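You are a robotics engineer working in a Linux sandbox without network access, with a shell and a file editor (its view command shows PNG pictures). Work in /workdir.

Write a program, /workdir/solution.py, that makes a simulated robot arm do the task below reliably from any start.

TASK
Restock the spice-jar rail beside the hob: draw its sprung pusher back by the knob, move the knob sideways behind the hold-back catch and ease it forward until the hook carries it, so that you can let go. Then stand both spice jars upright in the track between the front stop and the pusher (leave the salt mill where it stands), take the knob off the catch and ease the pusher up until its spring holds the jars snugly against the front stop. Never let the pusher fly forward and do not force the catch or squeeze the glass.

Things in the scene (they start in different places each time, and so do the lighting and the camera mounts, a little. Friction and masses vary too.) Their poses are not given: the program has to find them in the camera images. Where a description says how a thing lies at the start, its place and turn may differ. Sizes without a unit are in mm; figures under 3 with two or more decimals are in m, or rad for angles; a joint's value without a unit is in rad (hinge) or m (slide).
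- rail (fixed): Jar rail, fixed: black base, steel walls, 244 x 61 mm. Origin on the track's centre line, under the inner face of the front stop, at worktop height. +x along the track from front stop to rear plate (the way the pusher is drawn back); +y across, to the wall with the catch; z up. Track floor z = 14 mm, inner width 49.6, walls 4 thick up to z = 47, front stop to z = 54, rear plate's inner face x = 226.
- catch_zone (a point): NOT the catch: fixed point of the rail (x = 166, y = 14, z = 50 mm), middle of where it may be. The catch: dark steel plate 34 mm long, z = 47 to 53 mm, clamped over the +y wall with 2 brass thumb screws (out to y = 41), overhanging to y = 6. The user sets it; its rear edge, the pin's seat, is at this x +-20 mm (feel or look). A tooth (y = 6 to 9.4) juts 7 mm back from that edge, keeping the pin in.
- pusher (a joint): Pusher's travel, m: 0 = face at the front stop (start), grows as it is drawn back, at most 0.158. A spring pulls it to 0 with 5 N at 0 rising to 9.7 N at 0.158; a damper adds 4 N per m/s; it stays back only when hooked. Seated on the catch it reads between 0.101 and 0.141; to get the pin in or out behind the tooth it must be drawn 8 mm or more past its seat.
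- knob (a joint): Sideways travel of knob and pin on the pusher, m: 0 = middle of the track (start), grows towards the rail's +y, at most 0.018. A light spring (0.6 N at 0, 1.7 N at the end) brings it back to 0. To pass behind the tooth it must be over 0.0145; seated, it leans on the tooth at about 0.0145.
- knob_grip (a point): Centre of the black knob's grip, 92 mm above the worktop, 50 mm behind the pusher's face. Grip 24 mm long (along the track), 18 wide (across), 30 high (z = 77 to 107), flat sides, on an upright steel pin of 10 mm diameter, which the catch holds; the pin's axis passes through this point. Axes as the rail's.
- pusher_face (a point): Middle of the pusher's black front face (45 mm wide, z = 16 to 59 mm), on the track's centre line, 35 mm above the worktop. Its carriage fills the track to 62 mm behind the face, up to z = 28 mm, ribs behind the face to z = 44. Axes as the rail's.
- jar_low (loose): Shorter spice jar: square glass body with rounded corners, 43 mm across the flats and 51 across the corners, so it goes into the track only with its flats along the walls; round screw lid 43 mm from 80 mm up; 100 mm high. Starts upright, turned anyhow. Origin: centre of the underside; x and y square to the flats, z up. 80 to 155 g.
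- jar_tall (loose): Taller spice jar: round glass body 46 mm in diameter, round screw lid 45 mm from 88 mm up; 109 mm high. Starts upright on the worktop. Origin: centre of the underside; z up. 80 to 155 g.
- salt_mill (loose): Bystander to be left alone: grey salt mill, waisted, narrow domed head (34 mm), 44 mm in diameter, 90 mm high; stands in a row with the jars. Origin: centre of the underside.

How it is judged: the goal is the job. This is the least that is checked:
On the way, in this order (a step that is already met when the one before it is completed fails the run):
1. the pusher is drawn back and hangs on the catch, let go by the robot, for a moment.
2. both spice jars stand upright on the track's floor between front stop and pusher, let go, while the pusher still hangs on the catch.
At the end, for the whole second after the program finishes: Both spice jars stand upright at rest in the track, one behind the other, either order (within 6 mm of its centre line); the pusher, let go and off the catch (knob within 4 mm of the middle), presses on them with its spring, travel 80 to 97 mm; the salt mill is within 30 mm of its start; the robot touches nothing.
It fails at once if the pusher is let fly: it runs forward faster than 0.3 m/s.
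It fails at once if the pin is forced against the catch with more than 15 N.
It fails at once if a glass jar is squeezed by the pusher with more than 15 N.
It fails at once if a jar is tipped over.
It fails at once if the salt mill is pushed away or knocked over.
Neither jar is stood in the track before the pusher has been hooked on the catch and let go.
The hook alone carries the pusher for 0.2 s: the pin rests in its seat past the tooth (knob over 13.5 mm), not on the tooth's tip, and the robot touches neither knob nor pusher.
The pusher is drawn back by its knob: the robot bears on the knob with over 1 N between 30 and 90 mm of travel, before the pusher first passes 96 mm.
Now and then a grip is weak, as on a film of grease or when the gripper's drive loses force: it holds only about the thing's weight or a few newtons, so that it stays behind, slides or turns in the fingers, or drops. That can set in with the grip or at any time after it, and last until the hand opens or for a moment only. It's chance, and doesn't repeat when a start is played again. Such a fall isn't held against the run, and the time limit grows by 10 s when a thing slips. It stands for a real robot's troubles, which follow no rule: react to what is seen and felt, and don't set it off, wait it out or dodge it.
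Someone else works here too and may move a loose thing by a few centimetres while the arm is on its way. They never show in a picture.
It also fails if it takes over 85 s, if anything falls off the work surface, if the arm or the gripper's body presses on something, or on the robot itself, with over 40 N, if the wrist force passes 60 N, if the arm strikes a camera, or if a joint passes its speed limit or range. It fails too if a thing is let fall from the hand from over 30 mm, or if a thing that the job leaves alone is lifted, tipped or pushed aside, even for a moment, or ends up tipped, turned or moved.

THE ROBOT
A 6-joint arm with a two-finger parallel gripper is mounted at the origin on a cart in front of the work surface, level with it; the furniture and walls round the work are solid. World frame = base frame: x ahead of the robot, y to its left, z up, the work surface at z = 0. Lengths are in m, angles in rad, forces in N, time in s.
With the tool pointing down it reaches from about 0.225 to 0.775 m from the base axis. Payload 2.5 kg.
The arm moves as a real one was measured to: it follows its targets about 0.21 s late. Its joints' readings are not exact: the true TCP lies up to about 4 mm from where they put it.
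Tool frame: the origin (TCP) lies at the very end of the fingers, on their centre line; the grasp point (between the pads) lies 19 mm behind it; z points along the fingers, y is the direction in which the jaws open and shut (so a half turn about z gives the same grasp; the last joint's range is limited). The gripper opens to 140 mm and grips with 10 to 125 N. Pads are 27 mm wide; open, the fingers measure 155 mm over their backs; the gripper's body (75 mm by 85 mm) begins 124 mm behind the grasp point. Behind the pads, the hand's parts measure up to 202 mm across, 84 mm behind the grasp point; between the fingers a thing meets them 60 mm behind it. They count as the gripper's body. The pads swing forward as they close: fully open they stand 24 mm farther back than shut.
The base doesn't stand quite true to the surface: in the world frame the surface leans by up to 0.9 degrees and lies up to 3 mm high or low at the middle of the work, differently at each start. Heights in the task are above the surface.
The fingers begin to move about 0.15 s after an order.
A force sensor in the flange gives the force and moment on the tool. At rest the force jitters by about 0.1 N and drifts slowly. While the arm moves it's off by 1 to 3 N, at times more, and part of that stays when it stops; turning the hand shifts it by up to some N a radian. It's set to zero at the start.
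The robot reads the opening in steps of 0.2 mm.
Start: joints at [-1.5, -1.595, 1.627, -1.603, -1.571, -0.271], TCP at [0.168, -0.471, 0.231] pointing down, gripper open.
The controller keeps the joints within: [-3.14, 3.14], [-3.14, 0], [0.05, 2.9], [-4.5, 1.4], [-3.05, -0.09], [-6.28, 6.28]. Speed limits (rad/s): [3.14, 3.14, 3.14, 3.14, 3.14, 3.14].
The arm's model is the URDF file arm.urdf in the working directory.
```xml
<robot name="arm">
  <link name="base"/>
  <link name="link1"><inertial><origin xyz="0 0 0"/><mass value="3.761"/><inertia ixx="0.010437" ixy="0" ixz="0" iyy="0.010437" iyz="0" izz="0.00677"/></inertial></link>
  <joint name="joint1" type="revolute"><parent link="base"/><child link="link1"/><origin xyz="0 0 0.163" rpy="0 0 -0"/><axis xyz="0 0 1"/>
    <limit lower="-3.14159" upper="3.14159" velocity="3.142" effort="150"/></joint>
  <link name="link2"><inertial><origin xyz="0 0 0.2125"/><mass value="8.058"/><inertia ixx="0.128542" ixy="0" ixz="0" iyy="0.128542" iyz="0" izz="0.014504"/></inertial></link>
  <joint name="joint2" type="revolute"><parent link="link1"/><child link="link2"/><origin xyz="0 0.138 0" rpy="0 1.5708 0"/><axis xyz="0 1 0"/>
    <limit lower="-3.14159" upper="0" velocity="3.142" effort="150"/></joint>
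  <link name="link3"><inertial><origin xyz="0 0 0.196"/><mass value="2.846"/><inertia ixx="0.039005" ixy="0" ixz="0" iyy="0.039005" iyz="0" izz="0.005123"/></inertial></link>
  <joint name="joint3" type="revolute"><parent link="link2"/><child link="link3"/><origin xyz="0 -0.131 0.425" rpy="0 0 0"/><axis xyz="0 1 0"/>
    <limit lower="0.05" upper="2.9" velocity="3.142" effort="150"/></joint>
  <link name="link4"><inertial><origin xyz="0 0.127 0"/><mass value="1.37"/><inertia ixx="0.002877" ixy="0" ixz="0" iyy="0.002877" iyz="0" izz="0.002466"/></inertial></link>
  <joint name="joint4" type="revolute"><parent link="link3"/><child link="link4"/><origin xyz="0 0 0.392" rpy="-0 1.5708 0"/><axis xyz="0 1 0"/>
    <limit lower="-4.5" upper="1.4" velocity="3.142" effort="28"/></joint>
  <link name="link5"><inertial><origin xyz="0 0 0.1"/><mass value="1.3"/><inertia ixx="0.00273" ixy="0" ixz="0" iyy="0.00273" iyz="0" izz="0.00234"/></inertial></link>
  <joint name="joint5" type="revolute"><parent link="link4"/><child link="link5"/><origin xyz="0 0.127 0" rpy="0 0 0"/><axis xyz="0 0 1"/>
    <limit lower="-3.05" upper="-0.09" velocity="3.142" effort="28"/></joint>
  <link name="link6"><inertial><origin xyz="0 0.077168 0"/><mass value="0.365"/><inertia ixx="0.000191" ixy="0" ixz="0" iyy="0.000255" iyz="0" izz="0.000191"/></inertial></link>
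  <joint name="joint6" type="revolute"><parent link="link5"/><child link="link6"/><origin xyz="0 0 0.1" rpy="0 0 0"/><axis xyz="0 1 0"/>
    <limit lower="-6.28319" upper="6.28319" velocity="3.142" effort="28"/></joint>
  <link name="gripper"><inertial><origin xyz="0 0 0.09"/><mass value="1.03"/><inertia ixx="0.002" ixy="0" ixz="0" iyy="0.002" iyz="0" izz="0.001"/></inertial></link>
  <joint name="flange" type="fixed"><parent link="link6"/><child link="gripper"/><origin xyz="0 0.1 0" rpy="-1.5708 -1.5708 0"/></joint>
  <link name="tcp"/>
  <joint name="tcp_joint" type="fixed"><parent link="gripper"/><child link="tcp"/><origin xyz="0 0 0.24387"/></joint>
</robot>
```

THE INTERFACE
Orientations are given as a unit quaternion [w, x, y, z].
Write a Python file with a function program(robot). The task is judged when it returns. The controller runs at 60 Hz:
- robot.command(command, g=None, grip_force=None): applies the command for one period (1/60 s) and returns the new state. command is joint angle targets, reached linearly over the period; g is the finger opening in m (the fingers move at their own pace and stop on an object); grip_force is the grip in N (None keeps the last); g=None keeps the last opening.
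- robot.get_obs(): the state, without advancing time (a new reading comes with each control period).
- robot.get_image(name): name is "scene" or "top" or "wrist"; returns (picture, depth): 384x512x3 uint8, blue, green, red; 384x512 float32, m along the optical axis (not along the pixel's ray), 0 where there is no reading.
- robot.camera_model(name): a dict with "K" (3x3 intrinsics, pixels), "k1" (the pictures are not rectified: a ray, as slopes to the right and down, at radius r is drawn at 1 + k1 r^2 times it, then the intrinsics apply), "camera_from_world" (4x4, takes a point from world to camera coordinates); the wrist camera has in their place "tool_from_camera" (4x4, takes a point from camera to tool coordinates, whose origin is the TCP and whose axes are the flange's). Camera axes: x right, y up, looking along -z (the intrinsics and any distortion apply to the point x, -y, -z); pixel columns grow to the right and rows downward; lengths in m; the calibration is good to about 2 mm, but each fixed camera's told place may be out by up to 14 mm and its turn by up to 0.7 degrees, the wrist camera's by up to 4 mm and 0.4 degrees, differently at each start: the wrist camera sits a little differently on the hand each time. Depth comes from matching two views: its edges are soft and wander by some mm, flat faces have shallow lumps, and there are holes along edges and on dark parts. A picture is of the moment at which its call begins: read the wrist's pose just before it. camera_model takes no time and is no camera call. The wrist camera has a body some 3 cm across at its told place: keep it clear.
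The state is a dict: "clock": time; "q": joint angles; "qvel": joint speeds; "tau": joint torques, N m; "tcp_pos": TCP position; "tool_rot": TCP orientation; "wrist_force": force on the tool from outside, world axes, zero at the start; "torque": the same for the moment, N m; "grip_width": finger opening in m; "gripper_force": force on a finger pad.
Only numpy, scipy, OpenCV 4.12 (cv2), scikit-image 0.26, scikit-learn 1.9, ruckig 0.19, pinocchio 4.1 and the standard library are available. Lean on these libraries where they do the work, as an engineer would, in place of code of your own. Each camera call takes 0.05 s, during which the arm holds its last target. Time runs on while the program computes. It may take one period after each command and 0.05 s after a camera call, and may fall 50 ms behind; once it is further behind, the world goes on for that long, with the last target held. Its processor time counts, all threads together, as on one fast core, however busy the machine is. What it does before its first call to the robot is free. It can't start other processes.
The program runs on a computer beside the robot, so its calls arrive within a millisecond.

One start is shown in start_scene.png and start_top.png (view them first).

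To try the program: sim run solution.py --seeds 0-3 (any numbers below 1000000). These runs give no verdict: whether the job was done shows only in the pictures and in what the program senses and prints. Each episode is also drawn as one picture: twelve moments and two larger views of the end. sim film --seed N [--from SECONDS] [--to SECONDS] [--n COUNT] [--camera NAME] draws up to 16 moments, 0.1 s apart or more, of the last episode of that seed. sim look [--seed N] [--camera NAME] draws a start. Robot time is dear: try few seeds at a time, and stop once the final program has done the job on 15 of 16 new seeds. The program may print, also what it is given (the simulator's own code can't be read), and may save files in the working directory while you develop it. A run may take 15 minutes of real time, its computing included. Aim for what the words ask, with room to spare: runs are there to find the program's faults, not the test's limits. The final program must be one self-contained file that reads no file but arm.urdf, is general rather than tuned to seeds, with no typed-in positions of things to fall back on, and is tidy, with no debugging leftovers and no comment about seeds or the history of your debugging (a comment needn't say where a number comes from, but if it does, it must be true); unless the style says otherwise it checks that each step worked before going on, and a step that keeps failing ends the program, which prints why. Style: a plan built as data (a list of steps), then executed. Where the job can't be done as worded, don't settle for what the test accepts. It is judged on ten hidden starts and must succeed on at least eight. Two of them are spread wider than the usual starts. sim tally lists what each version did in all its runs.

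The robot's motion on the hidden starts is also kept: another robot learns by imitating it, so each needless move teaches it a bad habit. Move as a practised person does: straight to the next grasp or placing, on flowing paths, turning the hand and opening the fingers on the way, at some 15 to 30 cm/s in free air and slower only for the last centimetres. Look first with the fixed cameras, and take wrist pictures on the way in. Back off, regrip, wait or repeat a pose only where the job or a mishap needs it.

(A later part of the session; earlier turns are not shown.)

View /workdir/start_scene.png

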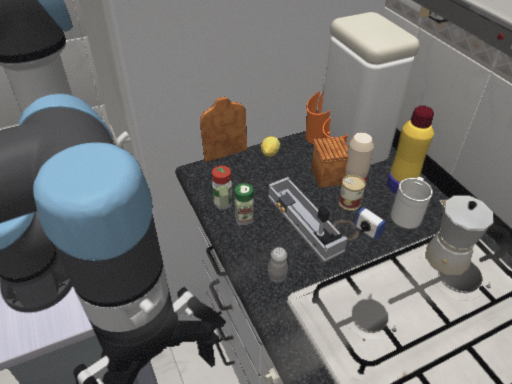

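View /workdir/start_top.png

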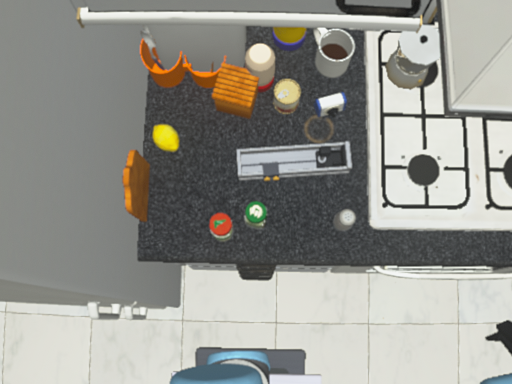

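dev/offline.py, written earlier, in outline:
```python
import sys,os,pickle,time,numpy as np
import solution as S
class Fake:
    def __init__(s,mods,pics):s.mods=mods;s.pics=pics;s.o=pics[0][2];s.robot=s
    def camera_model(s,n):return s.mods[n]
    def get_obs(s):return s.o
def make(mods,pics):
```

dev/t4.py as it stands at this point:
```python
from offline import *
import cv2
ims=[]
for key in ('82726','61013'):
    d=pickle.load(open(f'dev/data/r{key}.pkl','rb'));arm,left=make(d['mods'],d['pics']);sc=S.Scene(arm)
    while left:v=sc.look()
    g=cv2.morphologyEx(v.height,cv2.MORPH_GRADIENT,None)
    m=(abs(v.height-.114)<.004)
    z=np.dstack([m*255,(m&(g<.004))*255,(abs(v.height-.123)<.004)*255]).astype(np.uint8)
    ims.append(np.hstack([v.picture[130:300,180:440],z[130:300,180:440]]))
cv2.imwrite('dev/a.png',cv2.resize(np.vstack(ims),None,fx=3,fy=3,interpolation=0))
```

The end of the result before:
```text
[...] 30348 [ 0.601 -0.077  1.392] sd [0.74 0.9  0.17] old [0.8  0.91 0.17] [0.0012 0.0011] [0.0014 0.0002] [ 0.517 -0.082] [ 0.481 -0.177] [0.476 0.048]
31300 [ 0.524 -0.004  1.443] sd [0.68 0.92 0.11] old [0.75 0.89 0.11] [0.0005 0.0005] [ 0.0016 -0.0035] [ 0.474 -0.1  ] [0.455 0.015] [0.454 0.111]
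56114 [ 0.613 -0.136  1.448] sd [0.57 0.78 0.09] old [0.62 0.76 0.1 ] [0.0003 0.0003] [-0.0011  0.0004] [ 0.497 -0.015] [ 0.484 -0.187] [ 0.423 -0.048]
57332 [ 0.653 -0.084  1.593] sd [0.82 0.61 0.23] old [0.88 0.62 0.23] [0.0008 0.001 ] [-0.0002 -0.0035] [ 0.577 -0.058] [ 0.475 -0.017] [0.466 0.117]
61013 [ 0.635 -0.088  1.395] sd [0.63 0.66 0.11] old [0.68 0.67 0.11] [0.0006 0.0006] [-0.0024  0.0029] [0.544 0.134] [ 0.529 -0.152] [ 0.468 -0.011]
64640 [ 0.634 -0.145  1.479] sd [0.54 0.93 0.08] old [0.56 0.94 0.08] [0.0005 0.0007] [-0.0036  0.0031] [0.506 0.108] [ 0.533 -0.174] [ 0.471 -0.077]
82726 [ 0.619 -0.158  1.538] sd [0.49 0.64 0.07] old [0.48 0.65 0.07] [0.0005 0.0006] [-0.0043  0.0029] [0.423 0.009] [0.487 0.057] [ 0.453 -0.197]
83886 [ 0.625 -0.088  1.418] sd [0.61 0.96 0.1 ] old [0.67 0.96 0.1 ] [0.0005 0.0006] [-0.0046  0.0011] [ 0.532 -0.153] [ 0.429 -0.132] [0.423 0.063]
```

```bash
cd /workdir; python3 - <<'E'
import pickle,numpy as np,cv2
np.set_printoptions(precision=1,suppress=True,linewidth=200)
for key in ('26476','57332'):
  d=pickle.load(open(f'dev/data/r{key}.pkl','rb'));ims=[]
  for s in d['states']:
    r=s['rail'];u=np.array([np.cos(r[2]),np.sin(r[2])]);n=np.array([-u[1],u[0]])
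    print(key,round(s['t'],1),s['tcp']*1e3,(r[:2]+.05*u)*1e3,round(r[2]*57.3,2))
    ims.append(cv2.putText(cv2.resize(d['pics'][s['i']][3],None,fx=.62,fy=.62),f"{s['t']:.1f}",(5,20),0,.7,(0,255,255),2))
  if key=='26476':
    ims+=[ims[0]*0]*(-len(ims)%6);cv2.imwrite('dev/a.png',np.vstack([np.hstack(ims[i:i+6]) for i in range(0,len(ims),6)]))
E
```

View /workdir/dev/a.png

```text
26476 1.7 [ 421.6 -235.5  175.7] [615.7 -51.1] 80.01
26476 2.1 [ 515.  -147.6  154. ] [634.7 -56.9] 79.34
26476 2.5 [600.4 -70.2 132.8] [634.8 -56. ] 78.95
26476 2.9 [634.6 -53.4 126.3] [634.6 -55.9] 78.88
26476 4.3 [641.5 -34.3  67.2] [634.8 -54.4] 79.03
26476 7.0 [641.6  56.9  66.1] [634.4 -54.8] 78.98
26476 7.8 [633.4  38.6 124.2] [632.1 -55.1] 78.33
26476 8.2 [585.  -62.9 130. ] [633.3 -55.6] 77.93
26476 8.3 [ 566.3 -101.2  130. ] [634. -56.] 77.79
26476 8.6 [ 549.3 -134.9  129.5] [633.9 -57.4] 78.16
26476 10.1 [ 545.7 -143.1   59.7] [633.9 -55.8] 78.57
26476 10.4 [ 551.5 -139.4  111.3] [635.4 -56. ] 78.47
26476 10.8 [604.3 -98.6 125. ] [636.7 -55.5] 78.45
26476 11.0 [623.1 -83.2 122.4] [634.8 -55.7] 78.7
26476 12.9 [629.1 -80.1  63.5] [633.8 -55.8] 78.75
26476 13.6 [604.8 -70.4 125.6] [633.6 -55.5] 78.87
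26476 14.1 [497.9 -27.5 128.8] [633.2 -55.3] 78.85
26476 14.2 [472.2 -17.2 128.8] [632.7 -55.4] 78.87
26476 14.4 [439.4  -4.4 127.7] [632.8 -55.9] 78.97
26476 15.9 [433.   -2.2  58.5] [634.  -55.9] 78.77
26476 16.2 [441.7  -3.3 111.2] [634.8 -56.2] 78.44
26476 16.6 [517.5 -12.3 124.2] [634.8 -56.2] 78.79
26476 17.0 [608.8 -22.9 122.3] [637.1 -56.3] 78.66
26476 19.0 [640.3 -33.5  63.6] [636.9 -56.4] 78.7
26476 19.9 [640.  -11.1 134.4] [635.1 -55.1] 79.34
26476 20.3 [638.2  26.3 132.8] [635.5 -54.3] 79.68
26476 20.5 [636.8  38.3 130.6] [636.  -54.2] 79.79
26476 20.8 [635.5  57.2 126.2] [635.6 -54.9] 79.32
26476 24.4 [649.7  35.9  66.7] [635.1 -55.2] 78.99
26476 25.4 [649.8  35.4 136.2] [635.  -54.9] 79.0
57332 1.7 [ 449.9 -245.4  175. ] [659.7 -75. ] 88.01
57332 2.2 [ 550.1 -164.2  155.1] [653.9 -84.1] 91.52
57332 2.5 [ 615.3 -111.2  142. ] [653.5 -83.4] 91.37
57332 2.8 [654.9 -80.5 130.6] [653.3 -83.7] 91.45
57332 4.2 [656.4 -61.2  70.3] [653.2 -82.7] 91.41
57332 7.1 [636.4  50.1  69.1] [653.1 -82.5] 91.42
57332 7.9 [625.6  33.3 127.8] [651.8 -83.3] 91.31
57332 8.2 [577.3 -37.6 133.8] [651.6 -84.2] 91.23
57332 8.4 [554.  -70.2 133.5] [651.9 -83.9] 91.25
57332 9.9 [547.  -76.8  63.9] [652.1 -83.5] 91.32
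57332 10.3 [550.6 -77.8 115.5] [652.3 -83.8] 91.17
57332 10.7 [582.1 -87.  130.3] [653.  -84.2] 90.85
57332 11.0 [623.2 -98.9 131.2] [653.6 -84.3] 90.84
57332 11.4 [ 651.  -107.   126.4] [652.8 -84.3] 91.24
57332 13.2 [ 653.6 -108.7   68.7] [652.3 -84.4] 91.16
57332 13.9 [623.  -95.1 131.5] [651.9 -83.9] 91.33
57332 14.3 [516.4 -47.2 134.8] [650.8 -84. ] 91.05
57332 14.6 [476.  -29.2 133.8] [651.2 -84. ] 91.12
57332 16.0 [465.5 -26.1  64.5] [651.3 -83.9] 91.28
57332 16.4 [474.2 -27.5 116.9] [652.  -84.3] 91.14
57332 16.8 [549.7 -38.9 127.5] [653.  -84.2] 90.89
57332 17.1 [623.6 -49.9 125.3] [653.6 -84.2] 91.17
57332 19.1 [653.4 -60.4  66.6] [652.4 -84.1] 91.27
57332 20.0 [648.6 -36.4 137.4] [653.1 -83.4] 91.73
57332 20.5 [639.1   8.9 136.3] [653.3 -82.7] 91.68
57332 20.6 [635.3  26.5 133.5] [653.4 -82.4] 91.7
57332 21.0 [631.   49.  129.2] [653.2 -82.7] 91.51
57332 25.1 [649.    9.3  69.7] [653.3 -83.2] 91.44
57332 26.1 [649.2   8.8 139.1] [653.2 -83.1] 91.35
```

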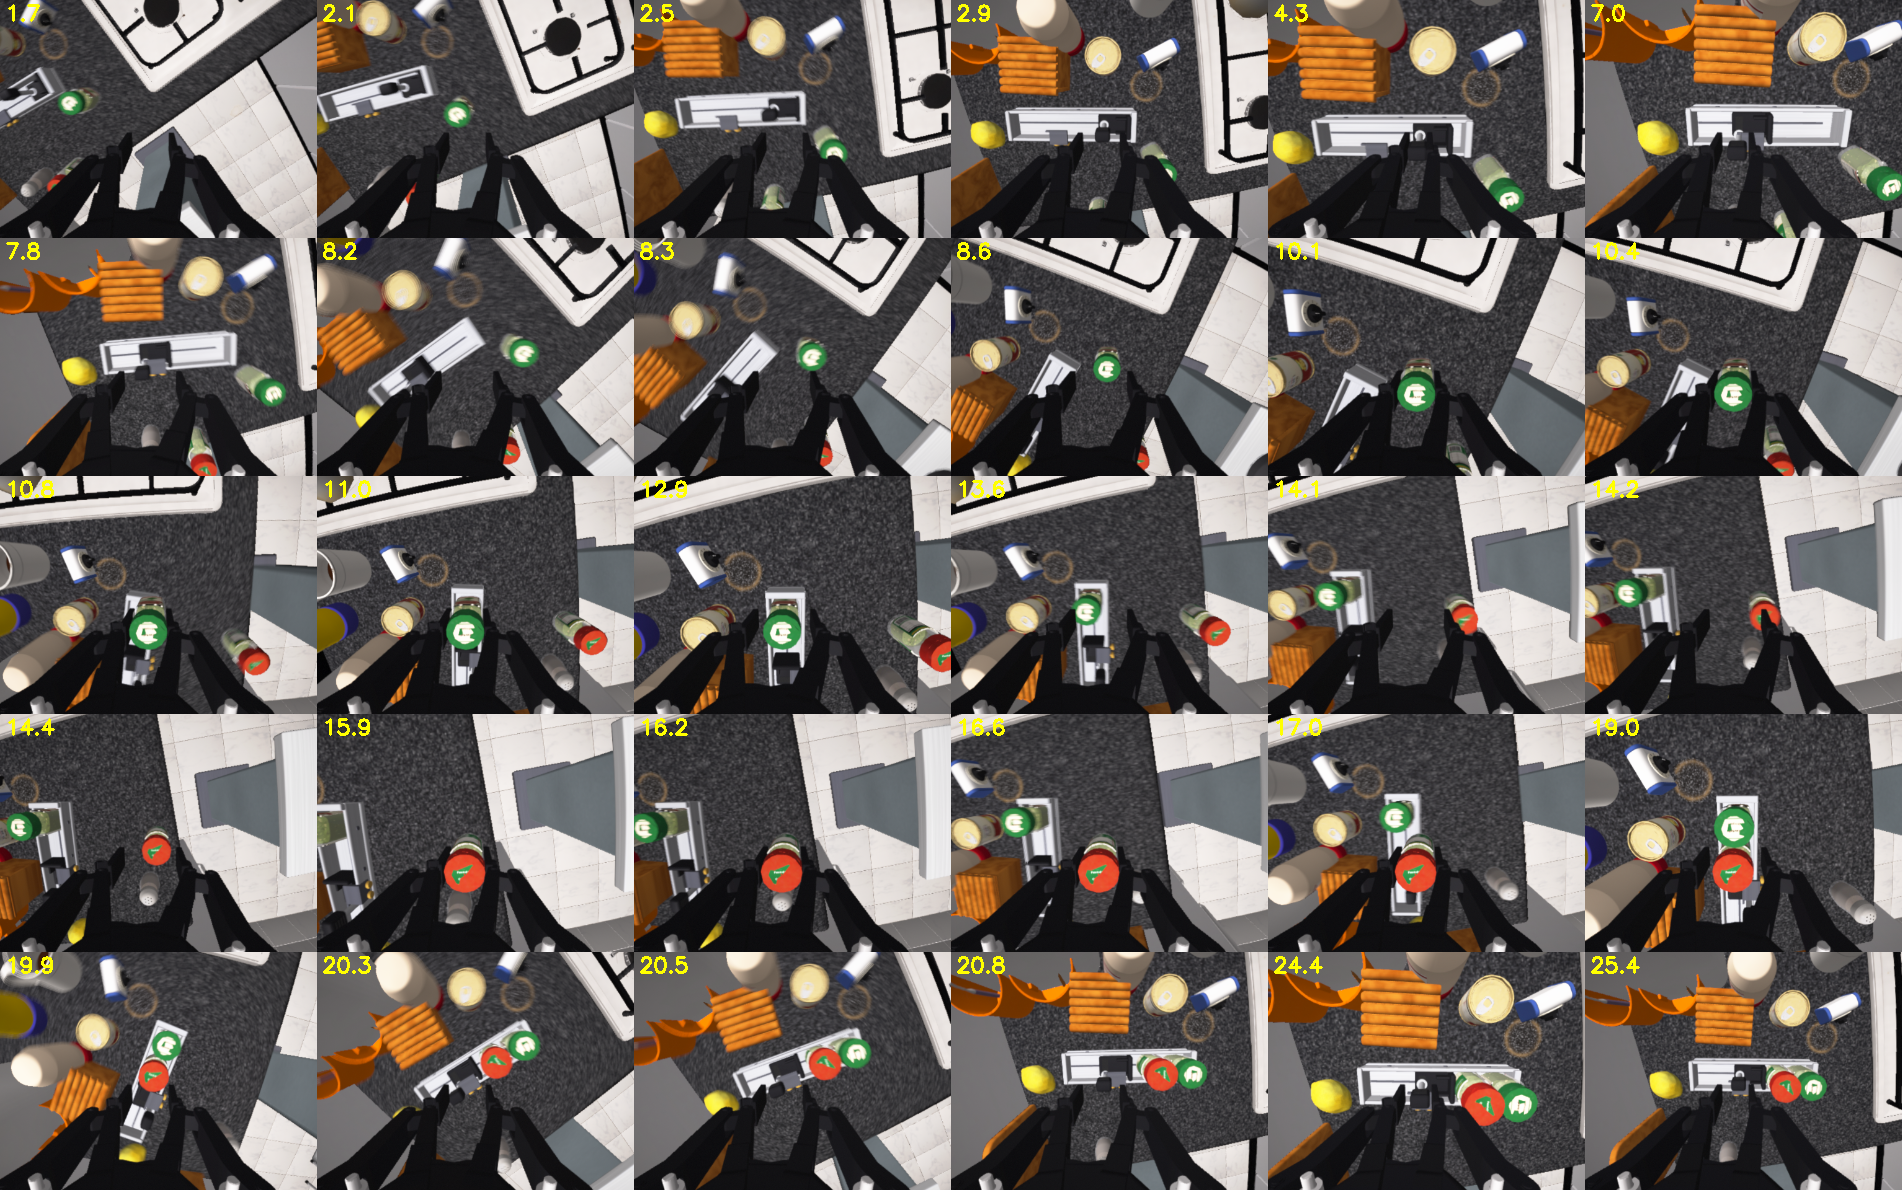

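```bash
cd /workdir; cat > dev/t7.py <<'E'
from offline import *
import glob,pinocchio as pin
for f in sorted(glob.glob('dev/data/r*.pkl')):
    d=pickle.load(open(f,'rb'));arm,_=make(d['mods'],d['pics']);Y=[];J=[]
    for s in d['states'][2:]:
        o=d['pics'][s['i']][2];v=pin.computeFrameJacobian(arm.model,arm.data,o['q'],arm.tcp,pin.LOCAL_WORLD_ALIGNED)@o['qvel']
        Y.append((v[5],s['rail'][2]))
        for k,(xy,_,seen) in enumerate(s['things']):
            if seen and s['t']>4.5:
                r=xy-o['tcp_pos'][:2];J.append((k,xy,v[:2]+v[5]*np.array([-r[1],r[0]])))
    Y=np.array(Y);c=np.polyfit(Y[:,0],Y[:,1],1)
    a=[];b=[]
    for (k,x,v) in J:
        for (k2,x2,v2) in J:
            if k==k2 and np.linalg.norm(x-x2)<.007:a+=list(v-v2);b+=list(x-x2)
    a=np.array(a);b=np.array(b)
    print(f[-9:-4],'colour lag ms',round(c[0]*1e3,1),'res deg',np.std(Y[:,1]-np.polyval(c,Y[:,0])).round(4)*57.3,'depth lag',round(a@b/(a@a)*1e3,1),'shade',np.median(d['pics'][4][3]))
E
python3 dev/t7.py; python3 dev/plot.py 26476 15 20 dev/a.png
```

View /workdir/dev/a.png

```text
02718 colour lag ms 0.1 res deg 0.06303 depth lag 0.3 shade 69.0
05686 colour lag ms 0.6 res deg 0.16044 depth lag 2.5 shade 59.0
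10351 colour lag ms 0.7 res deg 0.06303 depth lag -0.0 shade 70.0
11733 colour lag ms 3.4 res deg 0.09168 depth lag 1.8 shade 60.0
26476 colour lag ms 10.7 res deg 0.18336 depth lag 4.0 shade 63.0
29974 colour lag ms 0.4 res deg 0.04584 depth lag 1.6 shade 63.0
30348 colour lag ms 4.0 res deg 0.09741 depth lag 2.4 shade 64.0
31300 colour lag ms -0.1 res deg 0.1146 depth lag 3.4 shade 60.0
56114 colour lag ms 0.6 res deg 0.09741 depth lag -0.0 shade 59.0
57332 colour lag ms 5.1 res deg 0.12032999999999999 depth lag 3.4 shade 68.0
61013 colour lag ms 0.8 res deg 0.10314 depth lag 0.4 shade 63.0
64640 colour lag ms 0.3 res deg 0.08022 depth lag 1.0 shade 63.0
82726 colour lag ms 0.2 res deg 0.06875999999999999 depth lag 1.5 shade 68.0
83886 colour lag ms 0.4 res deg 0.10314 depth lag 2.2 shade 59.0
```

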